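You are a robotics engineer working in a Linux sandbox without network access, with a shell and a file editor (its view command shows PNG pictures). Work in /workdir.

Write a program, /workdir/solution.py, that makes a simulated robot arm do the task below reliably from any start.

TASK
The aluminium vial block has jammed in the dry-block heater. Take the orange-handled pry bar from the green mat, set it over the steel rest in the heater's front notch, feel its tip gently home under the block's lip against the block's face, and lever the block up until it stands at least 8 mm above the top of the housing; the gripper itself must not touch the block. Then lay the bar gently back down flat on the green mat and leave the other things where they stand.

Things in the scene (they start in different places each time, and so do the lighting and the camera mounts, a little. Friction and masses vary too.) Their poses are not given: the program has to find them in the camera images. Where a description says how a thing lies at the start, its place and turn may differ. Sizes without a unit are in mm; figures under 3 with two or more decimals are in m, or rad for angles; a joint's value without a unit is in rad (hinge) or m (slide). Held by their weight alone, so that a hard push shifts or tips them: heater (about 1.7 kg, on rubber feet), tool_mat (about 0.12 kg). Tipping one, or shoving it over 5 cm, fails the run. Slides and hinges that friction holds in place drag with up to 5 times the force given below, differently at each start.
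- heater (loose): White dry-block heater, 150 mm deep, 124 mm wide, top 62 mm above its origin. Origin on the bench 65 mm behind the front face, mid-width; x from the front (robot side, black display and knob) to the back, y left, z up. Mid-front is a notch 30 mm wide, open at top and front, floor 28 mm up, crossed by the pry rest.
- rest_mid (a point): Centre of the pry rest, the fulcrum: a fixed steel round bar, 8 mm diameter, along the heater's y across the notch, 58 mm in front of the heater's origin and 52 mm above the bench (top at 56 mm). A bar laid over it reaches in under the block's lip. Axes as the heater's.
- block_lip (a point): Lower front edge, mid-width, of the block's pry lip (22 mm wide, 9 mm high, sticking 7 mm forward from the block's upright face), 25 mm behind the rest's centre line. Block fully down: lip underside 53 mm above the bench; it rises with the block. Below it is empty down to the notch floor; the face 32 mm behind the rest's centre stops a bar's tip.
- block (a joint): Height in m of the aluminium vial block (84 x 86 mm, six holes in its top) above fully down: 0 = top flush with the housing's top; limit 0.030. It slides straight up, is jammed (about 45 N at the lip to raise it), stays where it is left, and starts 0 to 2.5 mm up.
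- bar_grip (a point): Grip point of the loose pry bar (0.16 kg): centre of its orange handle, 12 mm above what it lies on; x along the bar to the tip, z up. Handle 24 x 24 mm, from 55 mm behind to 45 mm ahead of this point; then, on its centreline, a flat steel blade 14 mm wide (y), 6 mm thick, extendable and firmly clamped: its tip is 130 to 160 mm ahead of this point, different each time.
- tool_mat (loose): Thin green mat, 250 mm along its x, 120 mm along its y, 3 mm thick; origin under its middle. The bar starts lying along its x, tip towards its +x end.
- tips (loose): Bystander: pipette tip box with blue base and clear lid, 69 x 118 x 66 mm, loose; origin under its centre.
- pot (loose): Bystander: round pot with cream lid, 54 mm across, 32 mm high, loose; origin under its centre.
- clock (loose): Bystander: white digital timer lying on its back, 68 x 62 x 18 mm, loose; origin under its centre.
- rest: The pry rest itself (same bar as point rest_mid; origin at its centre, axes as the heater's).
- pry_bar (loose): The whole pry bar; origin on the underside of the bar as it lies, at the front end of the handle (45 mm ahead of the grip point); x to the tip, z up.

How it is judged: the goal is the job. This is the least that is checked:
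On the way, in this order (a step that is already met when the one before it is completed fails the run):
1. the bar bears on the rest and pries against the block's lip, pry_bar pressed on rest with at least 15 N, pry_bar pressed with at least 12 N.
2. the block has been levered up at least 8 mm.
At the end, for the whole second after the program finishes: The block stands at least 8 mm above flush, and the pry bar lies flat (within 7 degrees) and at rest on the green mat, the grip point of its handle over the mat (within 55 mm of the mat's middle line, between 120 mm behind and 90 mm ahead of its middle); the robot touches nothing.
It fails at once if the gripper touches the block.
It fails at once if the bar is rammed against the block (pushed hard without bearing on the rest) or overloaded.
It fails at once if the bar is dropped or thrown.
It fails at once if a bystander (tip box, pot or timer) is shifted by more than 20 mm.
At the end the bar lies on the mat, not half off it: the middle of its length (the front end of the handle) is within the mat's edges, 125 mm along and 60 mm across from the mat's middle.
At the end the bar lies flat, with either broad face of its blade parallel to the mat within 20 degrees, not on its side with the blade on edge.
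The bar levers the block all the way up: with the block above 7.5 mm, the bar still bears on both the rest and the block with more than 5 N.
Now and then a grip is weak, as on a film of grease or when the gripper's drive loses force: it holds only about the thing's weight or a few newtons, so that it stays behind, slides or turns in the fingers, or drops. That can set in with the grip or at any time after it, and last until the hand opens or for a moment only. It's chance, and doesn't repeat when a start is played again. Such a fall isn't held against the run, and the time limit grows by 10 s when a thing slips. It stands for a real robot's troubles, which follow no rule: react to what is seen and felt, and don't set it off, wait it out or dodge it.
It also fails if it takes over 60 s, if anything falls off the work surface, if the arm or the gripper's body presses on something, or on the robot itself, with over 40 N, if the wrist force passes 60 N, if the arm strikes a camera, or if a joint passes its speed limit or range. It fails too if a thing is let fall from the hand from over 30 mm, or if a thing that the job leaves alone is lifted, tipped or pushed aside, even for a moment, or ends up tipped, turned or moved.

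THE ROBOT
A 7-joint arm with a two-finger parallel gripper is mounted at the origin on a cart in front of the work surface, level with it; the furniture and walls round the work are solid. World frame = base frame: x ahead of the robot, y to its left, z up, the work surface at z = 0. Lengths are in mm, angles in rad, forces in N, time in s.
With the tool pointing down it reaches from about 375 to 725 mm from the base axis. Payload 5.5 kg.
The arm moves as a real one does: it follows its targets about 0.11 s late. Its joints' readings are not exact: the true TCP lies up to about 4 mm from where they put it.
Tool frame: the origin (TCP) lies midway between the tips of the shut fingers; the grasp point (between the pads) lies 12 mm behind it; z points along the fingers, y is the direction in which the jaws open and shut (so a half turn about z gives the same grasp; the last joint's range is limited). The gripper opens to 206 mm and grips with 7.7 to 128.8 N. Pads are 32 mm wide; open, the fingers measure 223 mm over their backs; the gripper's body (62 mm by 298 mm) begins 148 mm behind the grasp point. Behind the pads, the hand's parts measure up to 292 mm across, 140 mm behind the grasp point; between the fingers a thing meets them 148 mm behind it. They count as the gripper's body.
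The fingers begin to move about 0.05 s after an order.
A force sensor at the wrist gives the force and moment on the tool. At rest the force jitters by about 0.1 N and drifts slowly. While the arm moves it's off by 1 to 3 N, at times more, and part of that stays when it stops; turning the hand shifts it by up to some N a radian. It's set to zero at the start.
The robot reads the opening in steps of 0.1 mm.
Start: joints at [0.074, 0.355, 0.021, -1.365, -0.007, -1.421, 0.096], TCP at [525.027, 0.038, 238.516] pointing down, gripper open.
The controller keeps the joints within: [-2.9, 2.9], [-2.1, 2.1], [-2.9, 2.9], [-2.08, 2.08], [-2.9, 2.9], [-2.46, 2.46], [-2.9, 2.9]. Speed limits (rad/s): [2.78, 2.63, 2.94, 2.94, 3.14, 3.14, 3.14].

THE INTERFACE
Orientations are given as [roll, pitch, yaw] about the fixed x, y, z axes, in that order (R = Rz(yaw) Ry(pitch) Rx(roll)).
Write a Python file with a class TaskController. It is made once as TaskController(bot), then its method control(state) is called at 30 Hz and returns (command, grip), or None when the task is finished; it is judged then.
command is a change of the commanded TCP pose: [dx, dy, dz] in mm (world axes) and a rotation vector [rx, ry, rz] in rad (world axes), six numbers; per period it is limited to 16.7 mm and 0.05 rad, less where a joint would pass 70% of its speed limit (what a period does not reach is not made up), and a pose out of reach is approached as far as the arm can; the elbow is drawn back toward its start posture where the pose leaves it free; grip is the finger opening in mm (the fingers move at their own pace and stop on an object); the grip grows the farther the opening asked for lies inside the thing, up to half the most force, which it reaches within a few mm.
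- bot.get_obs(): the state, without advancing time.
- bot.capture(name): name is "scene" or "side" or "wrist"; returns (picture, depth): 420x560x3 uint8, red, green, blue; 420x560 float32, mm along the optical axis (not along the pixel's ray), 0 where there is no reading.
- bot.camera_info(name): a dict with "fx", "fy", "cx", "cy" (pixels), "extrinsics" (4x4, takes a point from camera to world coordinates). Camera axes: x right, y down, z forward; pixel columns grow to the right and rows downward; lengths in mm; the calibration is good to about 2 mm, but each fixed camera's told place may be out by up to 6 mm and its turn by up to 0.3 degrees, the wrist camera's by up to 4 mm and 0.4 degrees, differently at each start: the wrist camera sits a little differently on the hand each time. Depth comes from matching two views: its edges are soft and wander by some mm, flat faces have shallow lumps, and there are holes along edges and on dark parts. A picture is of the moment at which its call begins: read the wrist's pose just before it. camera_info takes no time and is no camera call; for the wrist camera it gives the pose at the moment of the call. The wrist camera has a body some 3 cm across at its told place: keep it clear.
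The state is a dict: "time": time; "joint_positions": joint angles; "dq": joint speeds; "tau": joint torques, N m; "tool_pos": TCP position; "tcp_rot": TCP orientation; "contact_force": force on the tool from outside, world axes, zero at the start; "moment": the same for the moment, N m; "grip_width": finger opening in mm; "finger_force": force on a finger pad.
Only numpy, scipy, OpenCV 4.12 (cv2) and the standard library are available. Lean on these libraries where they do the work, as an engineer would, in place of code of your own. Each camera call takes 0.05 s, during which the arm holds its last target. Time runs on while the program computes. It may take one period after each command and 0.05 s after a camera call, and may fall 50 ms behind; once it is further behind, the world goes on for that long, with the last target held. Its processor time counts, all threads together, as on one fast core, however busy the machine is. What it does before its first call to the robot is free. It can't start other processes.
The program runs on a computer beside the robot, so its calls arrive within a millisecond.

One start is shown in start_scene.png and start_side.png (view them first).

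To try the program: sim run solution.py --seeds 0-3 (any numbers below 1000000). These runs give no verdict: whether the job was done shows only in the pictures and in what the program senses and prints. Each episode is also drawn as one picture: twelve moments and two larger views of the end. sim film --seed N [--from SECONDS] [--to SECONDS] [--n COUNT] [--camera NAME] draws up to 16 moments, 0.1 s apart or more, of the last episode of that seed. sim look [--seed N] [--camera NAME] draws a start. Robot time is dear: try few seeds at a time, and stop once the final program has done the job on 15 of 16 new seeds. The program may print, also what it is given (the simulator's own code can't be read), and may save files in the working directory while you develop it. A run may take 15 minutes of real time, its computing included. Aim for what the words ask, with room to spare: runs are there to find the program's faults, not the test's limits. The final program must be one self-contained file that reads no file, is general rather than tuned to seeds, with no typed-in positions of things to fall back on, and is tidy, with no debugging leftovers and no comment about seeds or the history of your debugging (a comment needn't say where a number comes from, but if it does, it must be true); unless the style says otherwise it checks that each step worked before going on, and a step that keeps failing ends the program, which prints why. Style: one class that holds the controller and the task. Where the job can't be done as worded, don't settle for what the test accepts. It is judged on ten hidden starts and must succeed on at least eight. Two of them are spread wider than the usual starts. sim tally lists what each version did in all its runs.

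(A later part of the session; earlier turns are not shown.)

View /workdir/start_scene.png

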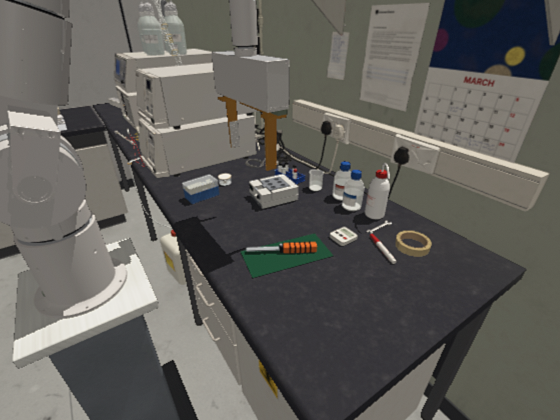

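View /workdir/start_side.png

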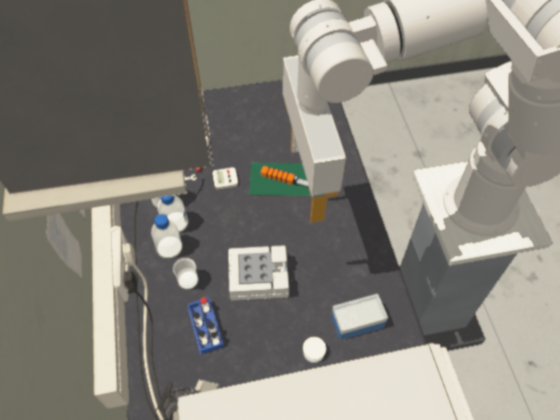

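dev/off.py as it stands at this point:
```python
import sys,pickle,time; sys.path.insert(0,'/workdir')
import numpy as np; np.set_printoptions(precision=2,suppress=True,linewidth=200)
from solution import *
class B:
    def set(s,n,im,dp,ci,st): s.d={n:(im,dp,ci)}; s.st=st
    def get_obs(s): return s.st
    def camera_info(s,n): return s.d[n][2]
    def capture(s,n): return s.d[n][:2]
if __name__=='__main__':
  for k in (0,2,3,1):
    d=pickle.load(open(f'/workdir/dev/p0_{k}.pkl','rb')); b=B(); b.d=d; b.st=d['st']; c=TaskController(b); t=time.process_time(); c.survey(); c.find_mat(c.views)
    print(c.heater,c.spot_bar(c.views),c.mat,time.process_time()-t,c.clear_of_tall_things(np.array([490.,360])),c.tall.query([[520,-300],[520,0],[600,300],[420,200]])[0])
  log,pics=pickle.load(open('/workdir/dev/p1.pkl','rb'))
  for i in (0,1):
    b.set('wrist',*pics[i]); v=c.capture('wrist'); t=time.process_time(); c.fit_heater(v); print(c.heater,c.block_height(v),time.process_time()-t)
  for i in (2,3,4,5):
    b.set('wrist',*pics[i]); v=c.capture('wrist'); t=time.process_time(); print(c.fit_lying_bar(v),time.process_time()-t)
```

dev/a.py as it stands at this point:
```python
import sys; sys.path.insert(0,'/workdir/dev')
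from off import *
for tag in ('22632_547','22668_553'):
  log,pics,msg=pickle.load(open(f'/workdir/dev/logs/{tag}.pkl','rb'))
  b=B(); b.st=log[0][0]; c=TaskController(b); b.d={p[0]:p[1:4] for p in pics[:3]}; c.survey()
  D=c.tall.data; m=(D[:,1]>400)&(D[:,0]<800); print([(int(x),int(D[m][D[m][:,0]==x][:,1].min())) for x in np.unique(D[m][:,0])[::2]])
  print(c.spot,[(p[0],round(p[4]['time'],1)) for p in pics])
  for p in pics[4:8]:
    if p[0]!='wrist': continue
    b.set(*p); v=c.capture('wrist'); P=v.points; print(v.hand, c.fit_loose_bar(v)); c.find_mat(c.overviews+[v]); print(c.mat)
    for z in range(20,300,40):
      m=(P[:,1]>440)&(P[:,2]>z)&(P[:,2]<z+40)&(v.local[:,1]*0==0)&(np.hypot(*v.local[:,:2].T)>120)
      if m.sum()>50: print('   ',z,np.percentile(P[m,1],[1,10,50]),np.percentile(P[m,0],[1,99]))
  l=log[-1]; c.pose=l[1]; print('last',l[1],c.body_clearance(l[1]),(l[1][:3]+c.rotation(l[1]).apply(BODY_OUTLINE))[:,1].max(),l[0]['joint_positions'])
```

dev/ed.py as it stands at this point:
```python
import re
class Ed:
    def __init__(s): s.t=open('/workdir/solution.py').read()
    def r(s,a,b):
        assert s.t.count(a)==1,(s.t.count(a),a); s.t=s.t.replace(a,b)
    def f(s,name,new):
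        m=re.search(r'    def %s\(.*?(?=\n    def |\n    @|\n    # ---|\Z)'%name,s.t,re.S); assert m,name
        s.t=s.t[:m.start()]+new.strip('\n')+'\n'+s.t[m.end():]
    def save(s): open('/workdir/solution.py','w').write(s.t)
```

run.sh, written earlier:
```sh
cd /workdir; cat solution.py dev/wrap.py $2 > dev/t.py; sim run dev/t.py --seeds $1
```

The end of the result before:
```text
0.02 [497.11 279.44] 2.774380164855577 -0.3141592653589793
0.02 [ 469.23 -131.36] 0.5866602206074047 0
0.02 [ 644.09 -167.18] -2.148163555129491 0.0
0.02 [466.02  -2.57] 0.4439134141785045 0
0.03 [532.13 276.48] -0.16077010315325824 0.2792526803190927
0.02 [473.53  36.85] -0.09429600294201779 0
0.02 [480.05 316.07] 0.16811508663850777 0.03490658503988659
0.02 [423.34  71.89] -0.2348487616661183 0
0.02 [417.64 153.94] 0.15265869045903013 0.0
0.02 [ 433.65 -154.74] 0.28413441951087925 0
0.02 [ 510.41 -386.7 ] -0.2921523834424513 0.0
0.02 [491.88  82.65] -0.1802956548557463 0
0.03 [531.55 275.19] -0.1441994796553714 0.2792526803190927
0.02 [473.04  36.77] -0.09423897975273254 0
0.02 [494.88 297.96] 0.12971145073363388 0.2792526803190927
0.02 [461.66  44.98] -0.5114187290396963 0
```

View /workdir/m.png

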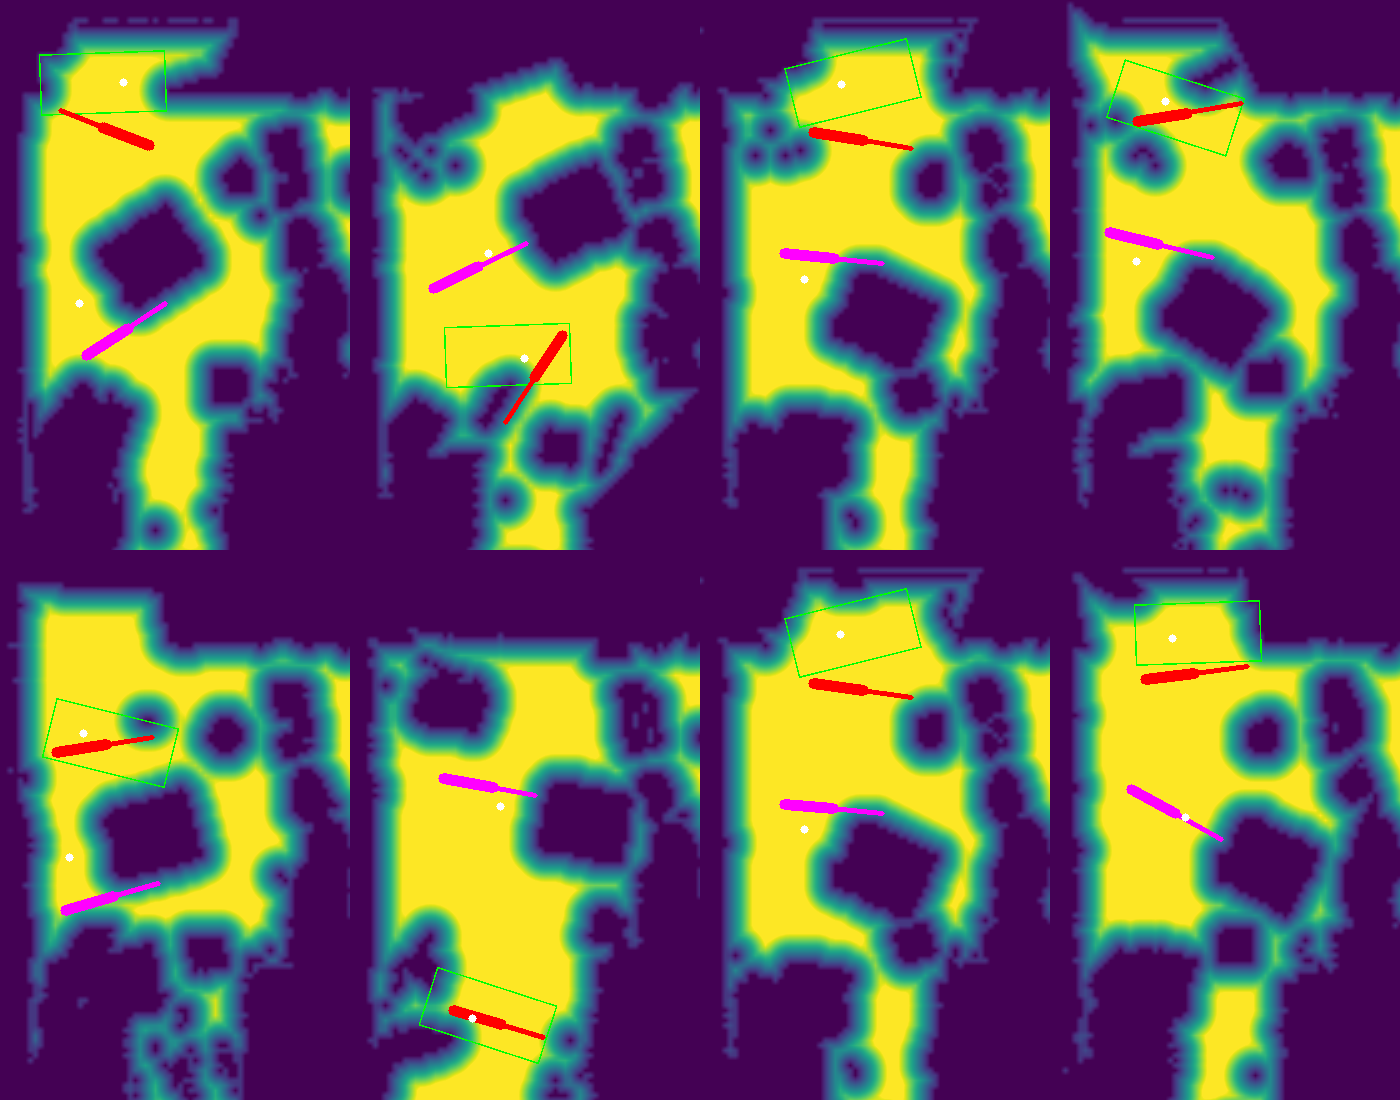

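```bash
cd /workdir; rm dev/logs/*; cat > dev/inj2.py <<'E'

_B3=TaskController
class TaskController(_B3):
    _on=False;_done=False;_k=0;_ph='';_first=True
    def plan_grasp(s,bar,for_prying):
        p=super().plan_grasp(bar,for_prying)
        if MODE=='H' and s._first: p[:2]-=38*s.heading(p[3])[:2]; s._first=False
        return p
    def seat_bar(s):
        s._ph='seat'; r=yield from super().seat_bar(); s._ph=''; return r
    def back_out(s):
        s._ph='back'; s._k=0; r=yield from super().back_out(); s._ph=''; return r
    def carry(s,g):
        s._ph='carry'; s._k=0; r=yield from super().carry(g); s._ph=''; return r
    def control(s,st):
        r=super().control(st)
        if r is None: return r
        c,g=r; s._k+=1
        if not s._done and s.held is not None:
            if (MODE=='H' and s._ph=='carry' and s._k>32) or (MODE=='N' and s._ph=='back' and s._k>1) or (MODE=='R' and s._ph=='seat' and s.blade_state(s.pose)[1]>17 and s.blade_state(s.pose)[2]<2):
                s._on=s._done=True; s._k=0; print('INJECT',st['time'])
        if s._on:
            if MODE=='H':
                g=23.955; s._on=s._k<N
            else:
                g=32; s._on=s._k<25
        return c,g
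E
for m in H N R; do (cat dev/tilt.py dev/inj2.py; echo "MODE='$m';N=9") > dev/i$m.py; done
bash dev/run.sh 50,55 dev/tilt.py; bash dev/run.sh 13 dev/iH.py; bash dev/run.sh 14 dev/iN.py; bash dev/run.sh 15 dev/iR.py
```

```text
seed 50: ran (60.31 s, 0.69 s of it while the program computed)
  peaks (forces smoothed over 0.04 s; joint_speed as a share of its limit): {'wrist_N': 22.79, 'joint_speed': 0.45}
  printed:
      1.7 s  heater at (544.0, 33.2), turned 33.6 degrees; block 1.2 mm up
      4.2 s  taking the bar, hand pitched -0 and rolled -18 degrees
      9.8 s  putting the bar down for a fresh grip
          release ff 25.6 fz [-1.26 -1.33 -1.32 -1.02  7.25] v 4.7 clear 118
     17.4 s  taking the bar, hand pitched 14 and rolled 0 degrees
     27.7 s  the blade did not meet the rest
     27.7 s  weak grip (64 N): the bar turned 12 degrees and slid 1 mm
     28.7 s  putting the bar down for a fresh grip
          release ff 15.5 fz [-0.89 -1.28 -1.18  0.83 14.08] v 3.9 clear 327
     35.7 s  taking the bar, hand pitched 14 and rolled 0 degrees
     40.8 s  weak grip (64 N): the bar turned 4 degrees and slid 2 mm
     41.0 s  putting the bar down for a fresh grip
          release ff 21.3 fz [-1.19 -1.23 -1.18 -0.65  1.28] v 5.7 clear 356
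     47.7 s  taking the bar, hand pitched 14 and rolled 0 degrees
     55.2 s  off target by [-3.83 -2.8   1.63 -0.    0.01  0.  ]
     58.1 s  the blade did not meet the rest
     58.1 s  weak grip (64 N): the bar turned 11 degrees and slid 0 mm
    log 23136_951
seed 55: ran (45.8 s, 0.62 s of it while the program computed)
  peaks (forces smoothed over 0.04 s; joint_speed as a share of its limit): {'wrist_N': 17.48, 'joint_speed': 0.33}
  printed:
      1.7 s  heater at (674.7, -70.9), turned -29.3 degrees; block 1.7 mm up
      3.8 s  taking the bar, hand pitched 1 and rolled 16 degrees
      9.5 s  putting the bar down for a fresh grip
          release ff 2.6 fz [-2.04 -1.48 -1.53  0.27  1.05] v 3.2 clear 92
     16.0 s  taking the bar, hand pitched 1 and rolled 0 degrees
     27.3 s  tip home, +2.4 mm from where it was expected
     33.5 s  levered with up to 1.55 N m
          tilts [-0.8 -1.1 -1.3 -1.2 -0.9 -1.2 -1.8 -2.2]
     36.9 s  heater at (675.0, -71.5), turned -29.1 degrees; block 11.8 mm up
          release ff 16.2 fz [-1.57 -1.62 -1.14  0.02  2.34] v 4.9 clear 21
     44.3 s  done: block 11.8 mm up, bar flat on the mat
    log 23120_952
seed 50 drawn, picture: /workdir/pics/film_44_50.png
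seed 55 drawn, picture: /workdir/pics/film_44_55.png
2 run
seed 13: ran (45.79 s, 0.61 s of it while the program computed)
  peaks (forces smoothed over 0.04 s; joint_speed as a share of its limit): {'wrist_N': 35.31, 'joint_speed': 0.46}
  printed:
      1.7 s  heater at (691.2, 89.2), turned 8.5 degrees; block 0.3 mm up
      3.3 s  taking the bar, hand pitched -2 and rolled 0 degrees
    INJECT 7.8583
      8.1 s  weak grip (2 N): the bar turned 1 degrees and slid 1 mm
      8.3 s  putting the bar down for a fresh grip
     10.5 s  putting the bar down for a fresh grip
          release ff 19.3 fz [13.53 36.02 38.26 29.71 16.46] v 9.0 clear 58
     18.7 s  taking the bar, hand pitched -2 and rolled 0 degrees
     29.2 s  tip home, +0.3 mm from where it was expected
     34.8 s  levered with up to 1.11 N m
          tilts [-0.1 -0.3 -0.6 -0.7 -0.8 -0.7 -0.6]
     38.0 s  heater at (691.0, 88.9), turned 8.4 degrees; block 11.2 mm up
          release ff 12.6 fz [-1.33 -1.36 -1.76 -1.62  2.96] v 5.8 clear 47
     44.3 s  done: block 11.2 mm up, bar flat on the mat
    log 23175_996
seed 13 drawn, picture: /workdir/pics/film_45_13.png
1 run
seed 14: ran (35.58 s, 0.45 s of it while the program computed)
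  peaks (forces smoothed over 0.04 s; joint_speed as a share of its limit): {'wrist_N': 13.82, 'joint_speed': 0.46}
  printed:
      1.7 s  heater at (702.0, -66.8), turned 13.0 degrees; block 0.0 mm up
      5.0 s  taking the bar, hand pitched -4 and rolled 0 degrees
     17.4 s  tip home, -0.9 mm from where it was expected
     23.2 s  levered with up to 1.35 N m
          tilts [-0.1 -0.2  0.2 -0.2 -0.  -0.3 -0.1 -0.2]
    INJECT 24.025
     25.4 s  weak grip (64 N): the bar turned 12 degrees and slid 19 mm
     27.5 s  heater at (701.4, -67.0), turned 12.7 degrees; block 11.1 mm up
          release ff 20.4 fz [-1.72 -1.74 -1.3   0.42  2.22] v 6.1 clear 507
     34.1 s  done: block 11.1 mm up, bar flat on the mat
    log 23208_19
seed 14 drawn, picture: /workdir/pics/film_46_14.png
1 run
seed 15: ran (60.32 s, 0.57 s of it while the program computed)
  peaks (forces smoothed over 0.04 s; joint_speed as a share of its limit): {'wrist_N': 21.67, 'joint_speed': 0.55}
  printed:
      1.7 s  heater at (560.0, -18.4), turned -13.1 degrees; block 2.0 mm up
      3.5 s  taking the bar, hand pitched 1 and rolled 16 degrees
      9.5 s  putting the bar down for a fresh grip
          release ff 3.5 fz [-1.06  0.19  0.39  1.33  1.82] v 2.8 clear 30
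     17.4 s  taking the bar, hand pitched 17 and rolled 0 degrees
    INJECT 27.1583
     27.2 s  weak grip (0 N): the bar turned 4 degrees and slid 2 mm
     28.1 s  putting the bar down for a fresh grip
     28.9 s  the bar is out of the hand
     31.1 s  taking the bar, hand pitched 31 and rolled 0 degrees
     42.5 s  tip home, +3.5 mm from where it was expected
     48.6 s  levered with up to 1.41 N m
          tilts [-0.8 -1.4 -1.3 -1.6 -1.3 -1.4 -2.  -2.4]
     52.2 s  heater at (559.2, -19.0), turned -13.2 degrees; block 11.4 mm up
          release ff 21.3 fz [-1.28 -0.56 -0.17  0.59  1.9 ] v 5.4 clear 24
    log 23271_44
seed 15 drawn, picture: /workdir/pics/film_47_15.png
1 run
```

```bash
cd /workdir; python3 dev/tr.py 23136_951 23.8 27.8 3; python3 dev/tr.py 23136_951 38.5 41 5; cat > dev/a.py <<'E'
import sys; sys.path.insert(0,'/workdir/dev')
from off import *
log,pics,msg=pickle.load(open(f'/workdir/dev/logs/{sys.argv[1]}.pkl','rb'))
b=B(); b.st=log[0][0]; c=TaskController(b); I=[]
for p in pics[4:]:
    if p[0]!='wrist': continue
    b.set(*p); v=c.capture('wrist'); r=c.fit_bar_between_fingers(v) if p[4]['grip_width']<30 else c.fit_loose_bar(v)
    print(round(p[4]['time'],1),v.hand[:3],v.hand[3:]/DEG,p[4]['grip_width'],r and (r.grip,round(r.pitch/DEG,1),round(getattr(r,'length',0),1))); I.append(p[1][:,150:450,::-1])
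I=(I+[0*I[0]]*12)[:12]; cv2.imwrite('m.png',np.vstack([np.hstack(I[:6]),np.hstack(I[6:])]))
for k in range(1,len(log)):
    if log[k][3]==23.7 and log[k-1][3]>30: print('close',log[k][0]['time'],log[k+10][0]['tool_pos'])
E
python3 dev/a.py 23136_951
```

View /workdir/m.png

```text
23.89 th  29.6 F [-0.8  0.2 -1.7] Ms [38. 69.  9.] err [12.09  8.81  7.21] -1.62 z 161.7 23.54 64.4
24.04 th  30.5 F [-0.9 -2.  -0.4] Ms [-126.  -48.   55.] err [ 5.77 -0.62  3.27] -1.01 z 163.5 23.54 64.4
24.14 th  30.9 F [-2.8  0.5 -0.4] Ms [ 61. 281.   2.] err [ 0.61 -0.35  2.39] -0.44 z 164.3 23.54 64.4
24.24 th  31.0 F [-1.5 -1.5 -0.4] Ms [-78. 152.  44.] err [-0.2  -1.38  1.05] -0.32 z 164.4 23.54 64.4
24.39 th  31.0 F [-1.3  0.5 -0.6] Ms [78. 70. 23.] err [ 1.64 -0.24 -0.41] -0.1 z 164.4 23.54 64.4
24.49 th  31.0 F [-1.3  0.6 -0.6] Ms [150.  62.  12.] err [ 2.27  0.76 -0.14] -0.04 z 164.4 23.54 64.4
24.59 th  31.0 F [-1.8  0.9 -0.5] Ms [129. 122.  12.] err [1.45 0.9  0.55] 0.0 z 164.4 23.54 64.4
24.74 th  31.0 F [-1.4  1.4 -0.4] Ms [159.  92.  -3.] err [0.46 0.94 1.52] -0.09 z 163.5 23.54 64.4
24.84 th  31.0 F [-2.   0.3  0.3] Ms [ 55. 138.  28.] err [-3.02  0.12  5.61] -0.01 z 158.1 23.54 64.4
24.94 th  31.0 F [-2.4  1.1  0.7] Ms [149. 257.   6.] err [-7.07  0.71 10.22] 0.13 z 148.2 23.54 64.4
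25.04 th  31.0 F [-1.4 -0.1 -0.2] Ms [111. 117.  12.] err [-6.55  0.29 11.74] -0.2 z 137.7 23.54 64.4
25.14 th  31.0 F [-8.8  1.   3.7] Ms [ 120. 2262.    0.] err [-5.35  0.27  8.94] -0.18 z 130.5 23.54 64.4
25.24 th  31.0 F [-15.    2.1   5. ] Ms [ 292. 3661.   31.] err [-5.57  0.35  3.77] 0.32 z 128.5 23.54 64.4
25.34 th  31.0 F [-15.4   1.1   5.7] Ms [ 252. 3506.   42.] err [-4.58  0.35  0.72] 0.47 z 128.4 23.54 64.4
25.44 th  31.0 F [-16.3   1.    5.7] Ms [ 234. 3713.   16.] err [-3.89  0.24 -0.67] 0.59 z 128.4 23.54 64.4
25.54 th  31.0 F [-16.8   1.4   6.1] Ms [ 412. 3950.   87.] err [-3.59  0.11 -1.43] 0.66 z 128.4 23.54 64.4
25.64 th  31.0 F [-18.5   1.9   6.1] Ms [ 423. 4310.   83.] err [-3.56  0.07 -1.57] 0.66 z 128.4 23.54 64.4
25.74 th  31.0 F [-0.1  0.2 -0.2] Ms [89. 86. 28.] err [-3.63 -0.04 -1.31] 0.63 z 128.1 23.54 64.4
25.84 th  31.0 F [-0.6 -0.6 -0.2] Ms [-103.  163.  -28.] err [-3.93 -0.08 -0.77] 0.63 z 127.3 23.54 64.4
25.94 th  31.0 F [ 0.4 -0.8  0.3] Ms [-207.  -69.  -54.] err [-4.31  0.05 -0.6 ] 0.67 z 126.5 23.54 64.4
26.04 th  31.0 F [ 0.5 -0.3  0.1] Ms [ -87. -167.  -22.] err [-4.63  0.24 -0.53] 0.72 z 125.7 23.54 64.4
26.14 th  31.0 F [-1.  -0.8 -0.3] Ms [-251.  299.  -73.] err [-4.85  0.21 -0.53] 0.75 z 124.9 23.54 64.4
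26.24 th  31.0 F [-1.5 -0.2 -0.7] Ms [-91. 315. -25.] err [-5.1   0.22 -0.55] 0.78 z 124.1 23.54 64.4
26.34 th  31.0 F [-2.9 -0.9 -0.6] Ms [-236.  768.  -62.] err [-5.33  0.21 -0.55] 0.8 z 123.3 23.54 64.4
26.44 th  31.0 F [-3.1 -1.3 -0.9] Ms [-277.  825.  -69.] err [-5.47  0.21 -0.56] 0.82 z 122.5 23.54 64.4
26.54 th  31.0 F [-3.  -0.3 -0.9] Ms [  5. 858.  16.] err [-5.67  0.21 -0.54] 0.84 z 121.7 23.54 64.4
26.64 th  31.0 F [ 4.2 -1.2  0.1] Ms [ -300. -1159.   -68.] err [-4.73  0.13 -0.74] 0.72 z 120.9 23.54 64.4
26.74 th  31.0 F [ 1.4 -1.  -0.2] Ms [-284. -423.  -73.] err [-4.33  0.16 -0.64] 0.69 z 120.1 23.54 64.4
26.84 th  31.0 F [ 0.8 -1.2 -1.2] Ms [-261. -320.  -65.] err [-4.61  0.19 -0.6 ] 0.72 z 119.3 23.54 64.4
26.94 th  31.0 F [-0.8 -1.  -1.8] Ms [-228.  156.  -69.] err [-4.83  0.19 -0.64] 0.74 z 118.5 23.647000000000002 64.4
27.04 th  31.0 F [-1.7 -1.  -1. ] Ms [-238.  412.  -63.] err [-5.09  0.19 -0.64] 0.77 z 117.7 23.647000000000002 64.4
27.14 th  31.0 F [-2.7 -0.9 -1.1] Ms [-230.  612.  -59.] err [-5.34  0.19 -0.63] 0.8 z 116.9 23.647000000000002 64.4
27.24 th  31.0 F [-2.1 -1.1 -2.1] Ms [-246.  539.  -53.] err [-5.58  0.18 -0.63] 0.83 z 116.1 23.647000000000002 64.4
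27.34 th  31.0 F [-1.7 -0.9 -1.4] Ms [-228.  394.  -55.] err [-5.44  0.17 -0.7 ] 0.81 z 115.3 23.647000000000002 64.4
27.44 th  31.0 F [-1.8 -1.  -1.3] Ms [-243.  278.  -56.] err [-5.26  0.18 -0.69] 0.79 z 114.5 23.647000000000002 64.4
27.54 th  31.0 F [-3.1 -1.1 -2.1] Ms [-240.  693.  -57.] err [-5.47  0.18 -0.66] 0.82 z 113.7 23.647000000000002 64.4
27.64 th  31.0 F [-2.8 -1.  -2.1] Ms [-231.  588.  -64.] err [-5.63  0.19 -0.7 ] 0.83 z 112.9 23.647000000000002 64.4
27.74 th  31.0 F [-1.1 -0.9 -1.7] Ms [-211.  200.  -62.] err [-5.23  0.17 -0.75] 0.79 z 112.1 23.647000000000002 64.4
38.55 th  14.2 F [-0.4  0.3  1.5] Ms [81. 61. 15.] err [ 0.21 -0.44  0.15] -0.07 z 12.4 24.396 0.1
38.72 th  14.2 F [-0.1  0.2  0.4] Ms [6. 7. 8.] err [ 0.17 -0.31  0.17] -0.08 z 12.4 23.968 10.2
38.93 th   0.5 F [ 0.6 -0.6  0. ] Ms [ -62. -103.   22.] err [ 0.14 -0.22 -4.33] -0.08 z 16.9 23.968 10.2
39.10 th   0.5 F [-0.8  0.5 -0.8] Ms [136.  83. -21.] err [ -3.68   2.63 -10.47] 0.44 z 29.9 23.647000000000002 64.1
39.27 th   0.5 F [-0.2  0.1  1.3] Ms [-46. -14.  19.] err [ 1.26 -0.99 -0.97] -0.17 z 34.4 23.647000000000002 64.4
39.48 th   0.4 F [-0.2  0.1  0. ] Ms [8. 4. 9.] err [ 2.01 -1.4   1.42] -0.28 z 34.4 23.647000000000002 64.4
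39.65 th   0.4 F [ 0.  -0.4 -0.2] Ms [-44. -79.   9.] err [ 0.92 -0.54 -3.36] -0.14 z 39.5 23.647000000000002 64.4
39.82 th   0.4 F [-1.4 -0.1 -2.3] Ms [76. 39. -8.] err [ -3.68   3.2  -14.93] 0.43 z 59.2 23.647000000000002 64.4
39.98 th   0.4 F [0.3 0.4 0.3] Ms [-28. -26.  10.] err [ -0.78   1.71 -15.22] 0.08 z 83.7 23.647000000000002 64.4
40.15 th   0.4 F [-0.   0.   0.2] Ms [20. 33.  2.] err [ 1.15  1.34 -8.6 ] -0.2 z 100.7 23.647000000000002 64.4
40.32 th   0.4 F [ 0.5 -0.4  1. ] Ms [-37.   9.  18.] err [ 1.64 -0.26 -0.11] -0.27 z 103.7 23.647000000000002 64.4
40.53 th   0.9 F [ 0.1  0.4 -0.7] Ms [ 17. -31.   2.] err [-0.13  0.81 -0.15] -0.5 z 104.6 23.647000000000002 64.4
40.70 th   4.3 F [-1.9  0.9 -0.5] Ms [ 74. 126.  -9.] err [-4.7   5.2  -2.78] -2.42 z 111.1 23.433 64.4
40.92 th  11.0 F [3.7 1.1 0.3] Ms [ -14. -523.   24.] err [ 3.11  1.23 -2.76] -0.42 z 121.6 23.433 64.4
4.2 [519.26 313.79 136.1 ] [157.51   0.13  -0.02] 199.983 (array([497.07, 384.28,  12.67]), np.float64(-0.5), np.float64(135.3))
9.1 [498.11 384.51  13.22] [158.86  -0.44 -18.08] 25.787000000000003 (array([0.25, 0.6 , 1.46]), np.float64(0.4), np.float64(150.3))
9.8 [498.85 385.28  36.31] [158.88  -0.39 -18.17] 25.787000000000003 (array([0.21, 0.47, 1.47]), np.float64(0.5), np.float64(150.4))
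9.8 [498.7  385.    36.29] [158.88  -0.39 -18.13] 25.787000000000003 (array([0.25, 0.52, 1.46]), np.float64(0.4), np.float64(150.3))
17.4 [497.95 281.99 136.5 ] [159.02   0.05  -0.1 ] 48.043 (array([496.47, 279.53,   9.7 ]), np.float64(-0.1), np.float64(151.0))
27.7 [407.52 -55.71 114.18] [33.59 45.64  0.13] 23.647000000000002 (array([ 0.12, -1.46, -2.36]), np.float64(-26.3), np.float64(151.2))
28.7 [409.13 -55.53 142.07] [33.52 47.67 -0.11] 23.647000000000002 (array([ 0.38, -1.55, -2.05]), np.float64(-25.7), np.float64(150.5))
35.7 [384.99 -24.82 136.51] [53.7  -0.13 -0.09] 199.983 (array([364.  , -24.7 ,  10.13]), np.float64(0.2), np.float64(151.5))
40.8 [364.67 -31.35 112.34] [51.31 17.23 -0.04] 23.433 (array([-0.42, -1.7 , -3.83]), np.float64(-9.6), np.float64(148.4))
41.0 [382.74 -34.29 123.74] [47.75 20.7  -0.36] 23.433 (array([-0.38, -1.64, -3.88]), np.float64(-9.8), np.float64(148.3))
41.1 [381.27 -36.43 124.66] [47.05 20.77 -0.22] 23.433 (array([-0.44, -1.6 , -3.86]), np.float64(-9.6), np.float64(148.4))
47.7 [385.04  -2.89 135.26] [46.88 -0.03  0.01] 199.983 (array([365.43,  -2.79,  10.08]), np.float64(0.3), np.float64(152.0))
53.9 [411.63 -52.51 163.22] [33.73 44.76 -0.  ] 23.647000000000002 (array([-0.51, -1.35, -1.45]), np.float64(-13.6), np.float64(147.6))
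58.1 [412.35 -52.39 112.78] [33.6  44.49 -0.06] 23.647000000000002 (array([-0.45, -1.58, -1.38]), np.float64(-25.1), np.float64(150.8))
close 8.8083 [498.01 384.5   13.07]
close 19.775 [497.39 279.12  12.72]
close 38.3167 [364.43 -24.72  12.51]
close 50.3083 [366.08  -2.85  12.48]
```

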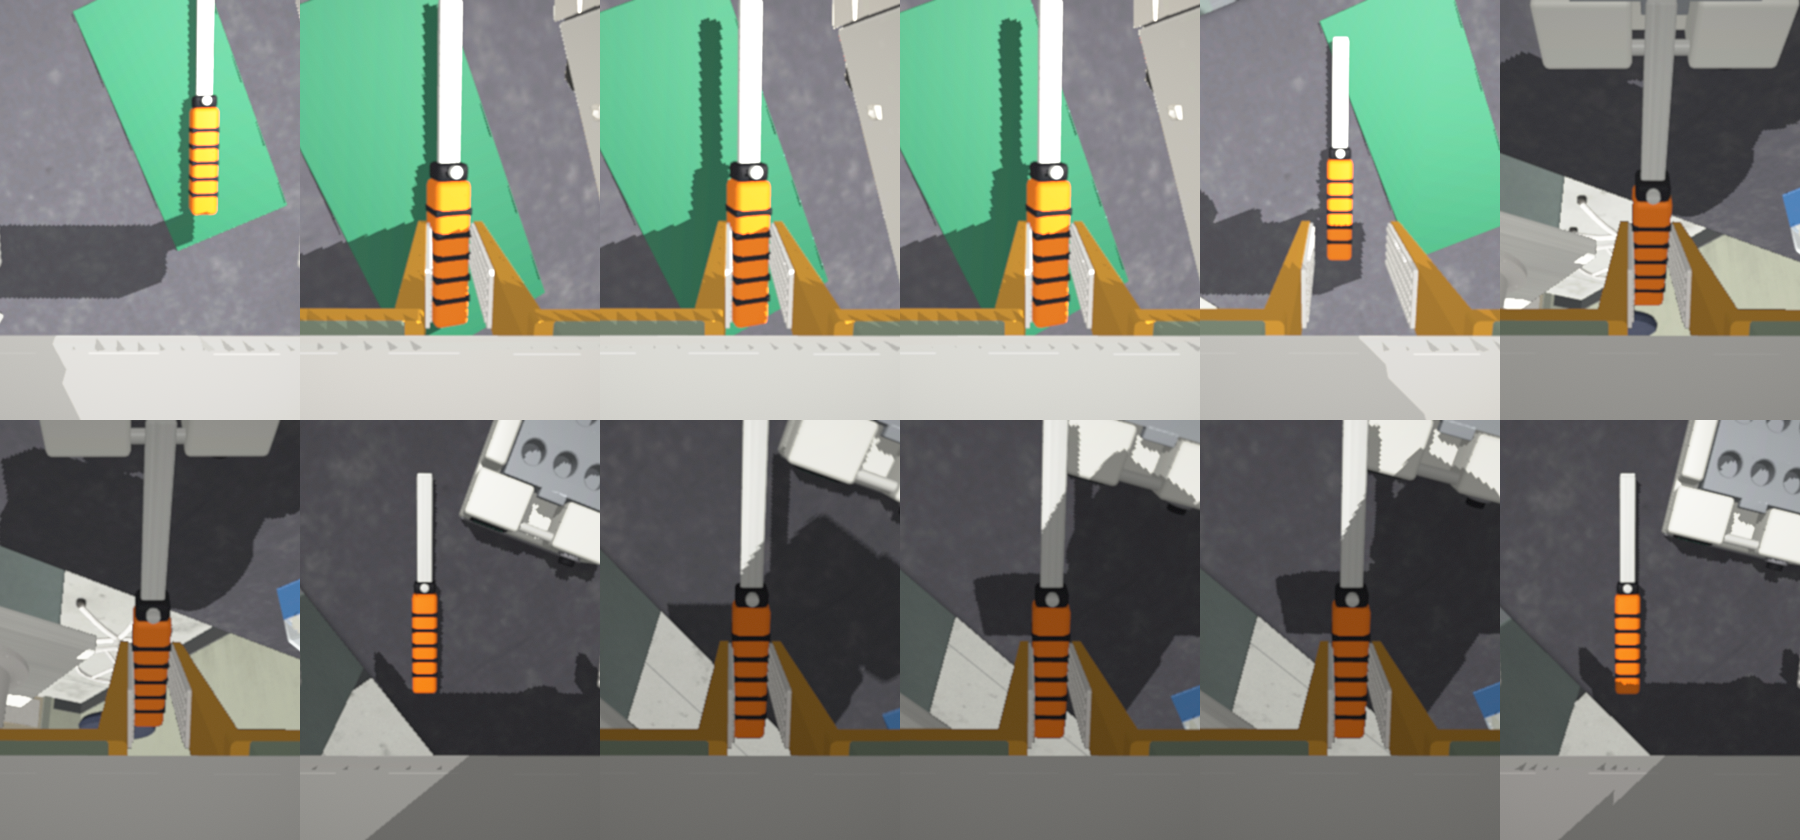

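```bash
cd /workdir; python3 dev/tr.py 23175_996 8 16.5 5 | cut -c1-150; sim film --seed 13 --from 8 --to 16.5 --n 12 --camera scene
```

View /workdir/pics/part_7_13.png

```text
8.03 th   5.9 F [ 0.   1.5 -1.1] Ms [196. 106.   9.] err [-1.32 15.81 -6.76] -2.09 z 109.2 23.968 6.0
8.24 th   7.9 F [ 3.3 -1.4 -0.3] Ms [-119. -383.  -25.] err [ 7.63 12.37 -2.  ] -0.48 z 118.6 23.968 1.4
8.46 th  42.0 F [-0.1 -0.6 -0.2] Ms [-59. 145. -66.] err [ 0.39 -0.2   0.96] -0.06 z 119.9 23.647000000000002 64.4
8.62 th  42.0 F [ 1.1 -0.3  0.1] Ms [ -4.  -8. -18.] err [ 3.66 -1.97 -4.45] 0.09 z 126.4 23.647000000000002 64.4
8.79 th  42.0 F [ 0.5 -0.  -2.1] Ms [-22.  56. -32.] err [  9.5   -3.41 -14.09] 0.37 z 148.3 23.647000000000002 64.4
8.96 th  42.0 F [-0.7 -1.1 -2.6] Ms [-26. -11. -35.] err [ 10.76  -1.67 -12.4 ] 0.03 z 176.3 23.647000000000002 64.4
9.12 th  42.0 F [-1.  -1.5  1.3] Ms [25. 53. 24.] err [ 6.05  2.66 -8.45] -0.04 z 198.2 23.647000000000002 64.4
9.29 th  42.0 F [-1.  -0.4  0.8] Ms [  6. -25.   7.] err [ 0.56  3.1  -0.12] -0.22 z 204.7 23.647000000000002 64.4
9.51 th  41.9 F [ 0.6 -0.5 -0. ] Ms [ 2.  1. -9.] err [-0.37  0.75  1.02] -0.02 z 204.7 23.647000000000002 64.4
9.68 th  40.3 F [ 0.4 -1.2  0.4] Ms [-91.  53. -92.] err [-1.49 -1.4   3.68] 1.3 z 200.9 23.647000000000002 64.4
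9.89 th  35.5 F [1.6 0.6 0.6] Ms [ 108. -164.   87.] err [-0.4  -2.63  5.24] 2.11 z 189.0 23.647000000000002 64.4
10.06 th  28.7 F [1.2 1.6 2.2] Ms [ 120. -383.   73.] err [ 0.19 -3.03 12.89] 3.95 z 172.3 23.647000000000002 64.4
10.22 th  22.2 F [1.1 1.6 0.2] Ms [ -21. -157.  -24.] err [-1.69 -5.92  9.5 ] 3.96 z 156.1 23.54 64.4
10.44 th  28.7 F [-1.6 -0.2 -1. ] Ms [ 36. 220.  30.] err [-8.48 -4.6  -2.68] 0.61 z 147.6 23.54 64.4
10.66 th  28.7 F [-0.1 -0.7 -0.9] Ms [-6. 33. -8.] err [1.1  1.61 1.82] -0.15 z 148.3 23.54 64.4
10.82 th  28.7 F [ 1.5  0.3 -1.8] Ms [34. 20. 17.] err [ 7.26 -1.75 -7.26] -0.14 z 160.4 23.54 64.4
10.99 th  28.7 F [-0.3 -1.1 -1.3] Ms [-29.  31. -45.] err [ 6.7  -2.82 -6.76] -0.05 z 174.6 23.54 64.4
11.16 th  28.7 F [ 0.2 -0.2  1.2] Ms [  30. -119.   30.] err [2.06 1.29 4.32] -0.41 z 177.0 23.54 64.4
11.38 th  28.4 F [ 1.  -0.7  0.4] Ms [ -7. -99.  -6.] err [0.77 0.29 4.53] -0.0 z 176.2 23.54 64.4
11.54 th  27.1 F [ 1.1 -1.1  0.4] Ms [ -56. -111.  -61.] err [ 1.37 -5.65  4.31] 0.94 z 173.0 23.54 64.4
11.76 th  25.4 F [ 0.5  0.  -1.1] Ms [-58.  28. -66.] err [ 0.81 -6.98  0.77] 1.27 z 168.5 23.54 64.4
11.93 th  24.0 F [ 0.6 -0.4 -0.3] Ms [19. 23.  9.] err [ 1.07 -5.49  1.55] 0.96 z 164.8 23.54 64.4
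12.14 th  23.5 F [-0.2 -0.3 -1.3] Ms [-11. 139.   1.] err [-2.32 -0.25 -1.11] 0.28 z 163.6 23.54 64.4
12.31 th  23.5 F [-0.3 -0.1 -0.2] Ms [-2. 22. -6.] err [-0.52  0.05  1.36] -0.06 z 163.6 23.54 64.4
12.53 th  23.5 F [ 0.3 -0.5 -0.2] Ms [-22.   9. -30.] err [ 0.47 -1.61  1.28] -0.09 z 163.6 23.54 64.4
12.74 th  23.5 F [-0.2 -0.4 -0.4] Ms [-41.  43. -45.] err [-0.59 -0.97  2.97] -0.09 z 160.6 23.54 64.4
12.91 th  23.5 F [0.6 0.3 2. ] Ms [  67. -182.   64.] err [-3.32  3.78 15.3 ] -0.35 z 143.4 23.54 64.4
13.07 th  23.5 F [-0.3 -1.4  1.2] Ms [-26.  29. -28.] err [-5.54  2.2  15.28] -0.11 z 118.8 23.54 64.4
13.24 th  23.5 F [ 0.6 -0.5 -0.9] Ms [-6. 58. -4.] err [-4.26  0.24  9.21] 0.04 z 99.0 23.54 64.4
13.41 th  23.5 F [ 0.8 -1.  -2.5] Ms [-38. 117. -39.] err [-0.77 -1.2  -0.22] 0.12 z 93.9 23.54 64.4
13.62 th  23.5 F [ 0.3 -0.5 -0.8] Ms [-16.  20. -12.] err [ 0.1  -0.84  0.39] -0.05 z 93.4 23.54 64.4
13.79 th  23.5 F [ 0.1 -0.6  0.8] Ms [ -1. -73. -11.] err [-1.19  1.58  8.43] -0.31 z 85.6 23.54 64.4
13.96 th  23.5 F [ 0.6 -0.6 -0.6] Ms [-10.  30. -15.] err [-0.09  1.31  5.14] -0.22 z 80.2 23.54 64.4
14.12 th  23.5 F [-0.1 -0.9 -0.6] Ms [-32.  65. -44.] err [-0.26 -0.75  0.76] -0.01 z 77.9 23.861 23.7
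14.29 th  23.5 F [ 0.4 -0.5 -0.6] Ms [-10.  10.  -6.] err [-0.09 -0.08  1.05] -0.06 z 76.8 23.861 18.6
14.46 th  23.5 F [ 0.3 -0.5 -0.4] Ms [ -9.   4. -16.] err [-0.23 -0.46  0.75] -0.04 z 75.9 23.861 18.6
14.62 th  23.5 F [ 0.6 -0.2 -0.4] Ms [  4. -43.  -1.] err [-0.38 -0.9   0.24] -0.0 z 75.1 23.861 18.6
14.79 th  23.5 F [-0.5 -0.3  0.8] Ms [  30. -275.   86.] err [-0.51 -1.24 -0.13] 0.02 z 74.3 23.861 18.6
14.96 th  23.5 F [-0.7 -0.6  1.3] Ms [ -68. -385. -106.] err [-0.37 -1.    0.21] -0.0 z 73.4 23.861 18.6
15.12 th  23.5 F [-1.  -0.6  1.4] Ms [ -62. -438. -113.] err [-0.02 -0.27  0.88] -0.05 z 72.6 23.861 18.6
15.29 th  23.5 F [-1.1 -0.4  1.6] Ms [ -26. -414.  -54.] err [ 0.16 -0.13  1.11] -0.05 z 71.7 23.861 18.6
15.46 th  23.5 F [-0.6 -1.   2. ] Ms [-122. -530. -210.] err [0.98 1.85 7.16] -0.19 z 65.5 23.861 18.6
15.62 th  23.5 F [-0.1 -0.7  2. ] Ms [  81. -692.  126.] err [ 0.92  3.48 11.43] -0.29 z 53.6 23.861 18.7
15.79 th  23.5 F [-0.4  0.2  1.7] Ms [  50. -511.  130.] err [-1.64  0.29  8.98] -0.06 z 38.9 23.861 18.8
15.96 th  23.5 F [-1.1  0.1  0.4] Ms [   1. -429.    3.] err [-2.33 -0.23  7.14] -0.02 z 25.0 23.861 19.0
16.12 th  23.5 F [-2.6 -0.2  3.6] Ms [  -3. -495.    6.] err [-1.53 -0.36  4.2 ] -0.03 z 15.8 23.861 19.1
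16.29 th  23.5 F [-24.4   0.7  30.1] Ms [  275. -1681.   224.] err [ 0.23 -0.36  1.  ] -0.06 z 13.3 23.861 19.2
16.46 th -22.0 F [-0.8  0.1  0.7] Ms [  5. -81.  10.] err [ 0.81 -0.72  0.32] -0.1 z 13.3 24.823999999999998 0.0
picture: /workdir/pics/part_7_13.png
```

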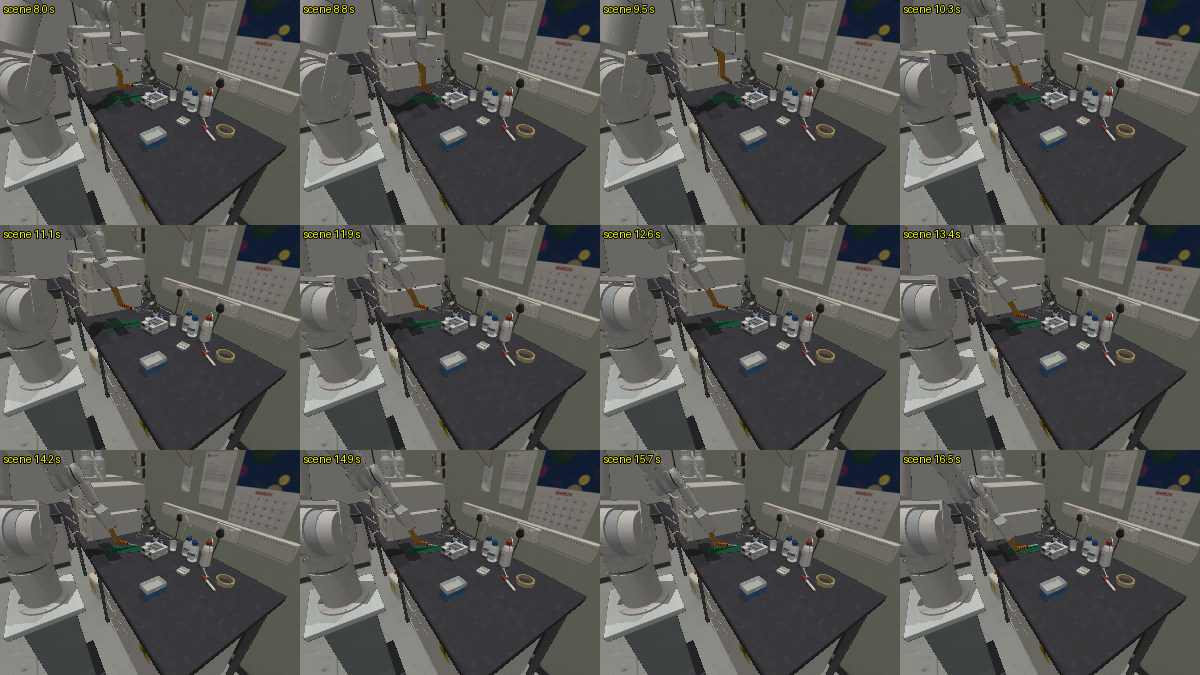

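```bash
cd /workdir; python3 - <<'E'
import sys; sys.path.insert(0,'/workdir/dev')
from ed import Ed
e=Ed()
e.r("LOOK_HEIGHT = 135.0","LOOK_HEIGHT = 145.0")
e.f('find_bar','''
    def find_bar(self):
        """Bring the wrist camera over the loose bar and measure it and the mat."""
        self.grip = OPEN
        spot, self.spot = self.spot, None
        for attempt in range(4):
            if spot is None:
                yield from self.go_to(self.pose + UP * max(LOOK_HEIGHT - self.pose[2], 0))
                if attempt:
                    yield from self.go_to(self.lookout)
                spot = self.spot_bar([self.capture(name) for name in CAMERAS])
            if spot is None:
                continue
            xy, yaw = spot
            aim = xy + 15 * self.heading(yaw)[:2]
            over = np.r_[self.clear_of_tall_things(aim), LOOK_HEIGHT + 40 * attempt, yaw, 0, 0]
            over[:2] *= max(1, LEAST_RADIUS / np.hypot(*over[:2]))
            if np.hypot(*(over - self.pose)[:2]) > 25:
                yield from self.move(self.pose + UP * max(CARRY_CLEARANCE - self.pose[2], 0))
            # Seen from aside, the bar would be hidden behind a finger.
            if np.hypot(*(over[:2] - aim)) > 15:
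                self.grip = WIDE if self.pose[2] > 0.9 * CARRY_CLEARANCE else OPEN
            yield from self.go_to(self.unwound(over))
            view = self.capture("wrist")
            bar = self.fit_loose_bar(view)
            spot = (bar.grip[:2], bar.yaw) if bar else None
            if bar is None or abs(self.wrap(bar.yaw - yaw)) > 0.6 or np.hypot(*(bar.grip[:2] - xy)) > 50:
                continue
            if self.length is None and not (bar.tip_seen and 126 < bar.length < 164):
                continue
            if bar.on_edge:
                raise RuntimeError("the bar lies on its side, and the hand cannot roll it over")
            self.find_mat(self.overviews + [view])
            if self.length is None:
                self.length = bar.length
                self.map_free_room(self.plan_views + [view], bar)
            return bar
        raise RuntimeError("cannot find the bar")
''')
e.r("""        bar.length = np.percentile(blade[abs(blade[:, 1] - bar.blade_y) < 5, 0], 99) + 0.8
""","""        bar.length = np.percentile(blade[abs(blade[:, 1] - bar.blade_y) < 5, 0], 99) + 0.8
        seen = self.along_rays(local, eye, level) - [grip_x + bar.length, bar.blade_y, 0]
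        bar.tip_seen = np.sum((seen[:, 0] > 5) & (abs(seen[:, 1]) < 7)) > 20
""")
e.r("def map_free_room(self, views):","def map_free_room(self, views, bar):")
e.r("""        on_mat = self.inside_mat(np.stack(np.meshgrid(xs, ys, indexing="ij"), axis=-1)) > 0
        free = on_mat | ((bare > 0) & (covered <= 0.25 * bare))
""","""        places = np.stack(np.meshgrid(xs, ys, indexing="ij"), axis=-1)
        centreline = bar.grip[:2] + np.outer(np.arange(-55, self.length, 5), self.heading(bar.yaw)[:2])
        free = (bare > 0) & (covered <= 0.25 * bare)
        free |= (self.inside_mat(places) > 0) | (cKDTree(centreline).query(places)[0] < 24)
""")
e.r("""        yield from self.reach_down(grasp)
""","""        lay_flat = bar.grip[2] < 23 and abs(bar.pitch) < 3 * DEG
        yield from self.reach_down(grasp, feel_floor=lay_flat and grasp[2] > bar.grip[2] - 1.5)
""")
e.r("""        lay_flat = bar.grip[2] < 23 and abs(bar.pitch) < 3 * DEG
        if lay_flat:""","        if lay_flat:")
e.f('reach_down','''
    def reach_down(self, grasp, feel_floor):
        """Bring the open fingers down on either side of the handle; where the planned grasp
        is shallow, go on until a fingertip feels the surface."""
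        if self.grip > OPEN:
            self.grip = OPEN
            yield from self.wait(0.25)
        yield from self.go_to(grasp + 28 * UP, pause=0.1)
        touched = yield from self.descend(grasp[2] - 0.5, stop_force=8, least_speed=10)
        if feel_floor and not touched:
            touched = yield from self.descend(grasp[2] - 11, stop_force=3, least_speed=5, aim=grasp[2])
        rise = 1.5 + self.measured_pose()[2] - self.pose[2] if touched else 1
        yield self.step(self.pose + rise * UP)
        if touched or grasp[5]:
            yield from self.wait(0.2)
''')
e.r("pose[2] = max(pose[2] - 12, MAT_TOP) + FINGER_CLEARANCE","pose[2] = max(pose[2] - 12, floor) + FINGER_CLEARANCE")
e.r("""        def grasp(lean, roll):""","""        floor = MAT_TOP if self.inside_mat(bar.grip[:2]) > -35 else 0

        def grasp(lean, roll):""")
e.r("""        yield from self.wait(0.25)
        yield from self.move(self.pose + 35 * UP)""","""        yield self.step(self.pose + UP)
        yield from self.wait(0.2)
        yield from self.move(self.pose + 35 * UP)""")
e.r("""        yield from self.go_to(start + 7 * UP, pause=0.3)
""","""        yield from self.move(np.r_[start[:2], self.pose[2], start[3:]])
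        if (yield from self.descend(start[2] + 7, stop_force=6, least_speed=20)):
            yield self.step(self.measured_pose() + 2 * UP)
            return self.fail("the blade met something above the rest")
        yield from self.wait(0.2)
""")
e.r("""        if not (yield from self.carry(self.landing_pose(*place))):
            return
""","""        goal = self.landing_pose(*place)
        if not self.way_is_free(goal) and not (yield from self.carry(goal)):
            return
""")
e.r("    def landing_pose(",'''    def room_for_bar(self, xy, yaw):
        """Whether there is room for the bar and the open fingers at each of these grip points and yaws."""
        stations = np.array([-55, -20, 15, 45, 80, 110, self.length])
        spots = xy[:, None] + stations[:, None] * np.c_[np.cos(yaw), np.sin(yaw)][:, None]
        return (self.room(spots) > [30, 48, 48, 35, 25, 25, 25]).all(axis=1)

    def way_is_free(self, goal):
        """True if the held bar can go straight to `goal` without being raised."""
        path = np.linspace(self.pose, goal, 20)
        return (self.lowest_point(self.pose) > 15 and abs(self.pose[4] + self.held.pitch) < 5 * DEG
                and np.hypot(*(goal - self.pose)[:2]) < 160 and self.room_for_bar(path[:, :2], path[:, 3]).all()
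                and min(map(self.body_clearance, path)) > BODY_CLEARANCE - 4)

    def landing_pose(''')
e.r("""        stations = np.array([-55, -20, 15, 45, 80, 110, self.length])
        spots = xy[:, None] + stations[:, None] * np.c_[np.cos(yaw), np.sin(yaw)][:, None]
        free = (self.room(spots) > [30, 48, 48, 35, 25, 25, 25]).all(axis=1)
        inside = self.inside_mat(spots[:, :4])
""","""        free = self.room_for_bar(xy, yaw) & (np.hypot(*xy.T) > LEAST_RADIUS + 30)
        handle = xy[:, None] + np.array([-55, 0, 45])[:, None] * np.c_[np.cos(yaw), np.sin(yaw)][:, None]
        inside = self.inside_mat(handle)
""")
e.f('set_down','''
    def set_down(self, level):
        """Lower the bar onto a surface at height `level`, tip it flat if it hangs, and let go."""
        pitch = self.pose[4] + self.held.pitch
        landing = self.pose[2] - (self.lowest_point(self.pose) - level)
        doubt = 7 * abs(np.sin(self.grasp_roll))      # a pinched handle sits rolled in the fingers
        touched = yield from self.descend(landing + doubt + 5, stop_force=8, least_speed=14, aim=landing + doubt)
        # A light grip lets the bar give way in the fingers as it lands.
        self.grip = self.state["grip_width"] - 0.1
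        if pitch > 6 * DEG and not touched:
            yield from self.move(np.r_[self.pose[:2], landing, self.pose[3:]])
            landing = yield from self.tip_flat(pitch, level)
        if not touched:
            yield from self.descend(landing - doubt - 3.5, stop_force=3, least_speed=5, aim=landing + doubt)
        yield from self.let_go()

    def tip_flat(self, pitch, level):
        """Swing a bar that stands on its tip down about that tip until it is nearly flat;
        returns the hand's height at which it will lie."""
        along, _, above = Rotation.from_euler("y", -self.held.pitch).apply(self.held.grip)
        landing = level + max(12 - above, FINGER_CLEARANCE + 16 * abs(np.sin(self.pose[4])))
        start, back = self.pose.copy(), -np.r_[self.heading(self.pose[3]), 0, 0, 0] * (self.length + along)
        end = min(landing + 5, start[2])
        count = max(round(pitch / (22 * DEG * DT)), 15)
        for angle in pitch * (0.5 + 0.5 * np.cos(np.linspace(0, np.pi, count))):
            pose = start + back * (np.cos(angle) - np.cos(pitch))
            pose[2] = end + (start[2] - end) * np.sin(angle) / np.sin(pitch)
            yield self.step(pose)
        yield from self.wait(0.15)
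        return landing
''')
e.save()
E
rm dev/logs/*; bash dev/run.sh 50,15,31 dev/tilt.py; bash dev/run.sh 13 dev/iH.py
```

```text
seed 50: ran (57.89 s, 0.74 s of it while the program computed)
  peaks (forces smoothed over 0.04 s; joint_speed as a share of its limit): {'wrist_N': 28.23, 'joint_speed': 0.4}
  printed:
      1.7 s  heater at (544.0, 33.2), turned 33.6 degrees; block 1.2 mm up
      5.3 s  taking the bar, hand pitched -0 and rolled -18 degrees
     10.6 s  putting the bar down for a fresh grip
          release ff 5.2 fz [-1.18 -1.65  0.08  1.56  2.18] v 3.9 clear 117
     15.0 s  taking the bar, hand pitched 16 and rolled 0 degrees
     21.1 s  weak grip (64 N): the bar turned 3 degrees and slid 3 mm
     21.4 s  putting the bar down for a fresh grip
          release ff 64.4 fz [-1.43 -1.68 -2.47 -2.05  8.78] v 40.8 clear 46
     25.4 s  taking the bar, hand pitched 16 and rolled 0 degrees
     38.9 s  tip home, -0.6 mm from where it was expected
     45.1 s  levered with up to 1.44 N m
          tilts [-0.9 -0.9 -0.7 -1.  -0.6 -0.9 -0.4 -0.4]
     48.7 s  heater at (544.6, 32.4), turned 33.6 degrees; block 11.9 mm up
          release ff 15.1 fz [-1.38 -1.21 -0.58  0.26  2.  ] v 6.1 clear 16
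     56.4 s  done: block 11.9 mm up, bar flat on the mat
    log 23414_169
seed 15: ran (46.16 s, 0.57 s of it while the program computed)
  peaks (forces smoothed over 0.04 s; joint_speed as a share of its limit): {'wrist_N': 21.81, 'joint_speed': 0.29}
  printed:
      1.7 s  heater at (560.0, -18.4), turned -13.1 degrees; block 2.0 mm up
      3.5 s  taking the bar, hand pitched 1 and rolled 16 degrees
      9.1 s  putting the bar down for a fresh grip
          release ff 28.8 fz [-1.02 -0.53 -0.04  0.73  5.47] v 4.5 clear 31
     14.8 s  taking the bar, hand pitched 17 and rolled 0 degrees
     26.4 s  tip home, +2.5 mm from where it was expected
     27.3 s  weak grip (64 N): the bar turned 4 degrees and slid 3 mm
          tilts []
     30.0 s  took a fresh grip
     33.9 s  levered with up to 1.45 N m
          tilts [-0.2 -0.3 -0.6 -0.8 -0.5]
     37.7 s  heater at (559.8, -19.3), turned -13.6 degrees; block 11.5 mm up
          release ff 18.9 fz [-1.02 -1.31 -1.05  1.27  2.82] v 5.3 clear 21
     44.7 s  done: block 11.5 mm up, bar flat on the mat
    log 23412_170
seed 31: ran (43.78 s, 0.58 s of it while the program computed)
  peaks (forces smoothed over 0.04 s; joint_speed as a share of its limit): {'wrist_N': 13.72, 'joint_speed': 0.43}
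  printed:
      1.7 s  heater at (691.7, -20.8), turned -11.5 degrees; block 1.7 mm up
      5.4 s  taking the bar, hand pitched -0 and rolled -2 degrees
      9.1 s  putting the bar down for a fresh grip
          release ff 19.2 fz [-1.63 -1.66 -1.73 -1.7   9.95] v 5.6 clear 34
     13.4 s  taking the bar, hand pitched -0 and rolled 0 degrees
     26.8 s  tip home, +0.9 mm from where it was expected
     32.5 s  levered with up to 1.50 N m
          tilts [-0.5 -0.5 -0.4 -0.7 -0.6 -0.   0.4  0.2]
     35.9 s  heater at (691.0, -20.5), turned -11.4 degrees; block 11.7 mm up
          release ff 12.6 fz [-1.59 -1.68 -1.57 -0.51  1.99] v 5.4 clear 15
     42.3 s  done: block 11.7 mm up, bar flat on the mat
    log 23400_171
seed 15 drawn, picture: /workdir/pics/film_50_15.png
seed 31 drawn, picture: /workdir/pics/film_50_31.png
seed 50 drawn, picture: /workdir/pics/film_50_50.png
3 run
seed 13: ran (60.31 s, 0.56 s of it while the program computed)
  peaks (forces smoothed over 0.04 s; joint_speed as a share of its limit): {'wrist_N': 18.96, 'joint_speed': 0.7}
  printed:
      1.7 s  heater at (691.4, 89.2), turned 8.6 degrees; block 0.3 mm up
      3.2 s  taking the bar, hand pitched -2 and rolled 0 degrees
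    INJECT 7.8667
      8.1 s  weak grip (2 N): the bar turned 1 degrees and slid 1 mm
      8.3 s  putting the bar down for a fresh grip
          release ff 15.8 fz [ 2.64  2.61  2.4   2.94 19.11] v 4.4 clear 87
     17.1 s  taking the bar, hand pitched -1 and rolled 0 degrees
     26.1 s  the blade did not meet the rest
     26.1 s  weak grip (40 N): the bar turned 4 degrees and slid 2 mm
     27.1 s  putting the bar down for a fresh grip
          release ff 8.6 fz [-1.69 -1.67 -1.58 -1.48  1.42] v 4.8 clear 266
     33.3 s  taking the bar, hand pitched -2 and rolled 0 degrees
     44.0 s  tip home, +1.4 mm from where it was expected
     49.5 s  levered with up to 1.19 N m
          tilts [-0.8 -1.  -1.1 -1.  -1.  -1.1 -1. ]
     52.8 s  heater at (691.2, 89.1), turned 8.7 degrees; block 11.3 mm up
          release ff 12.6 fz [-1.52 -1.48 -1.34 -1.55  2.56] v 5.7 clear 43
    log 23462_231
seed 13 drawn, picture: /workdir/pics/film_51_13.png
1 run
```

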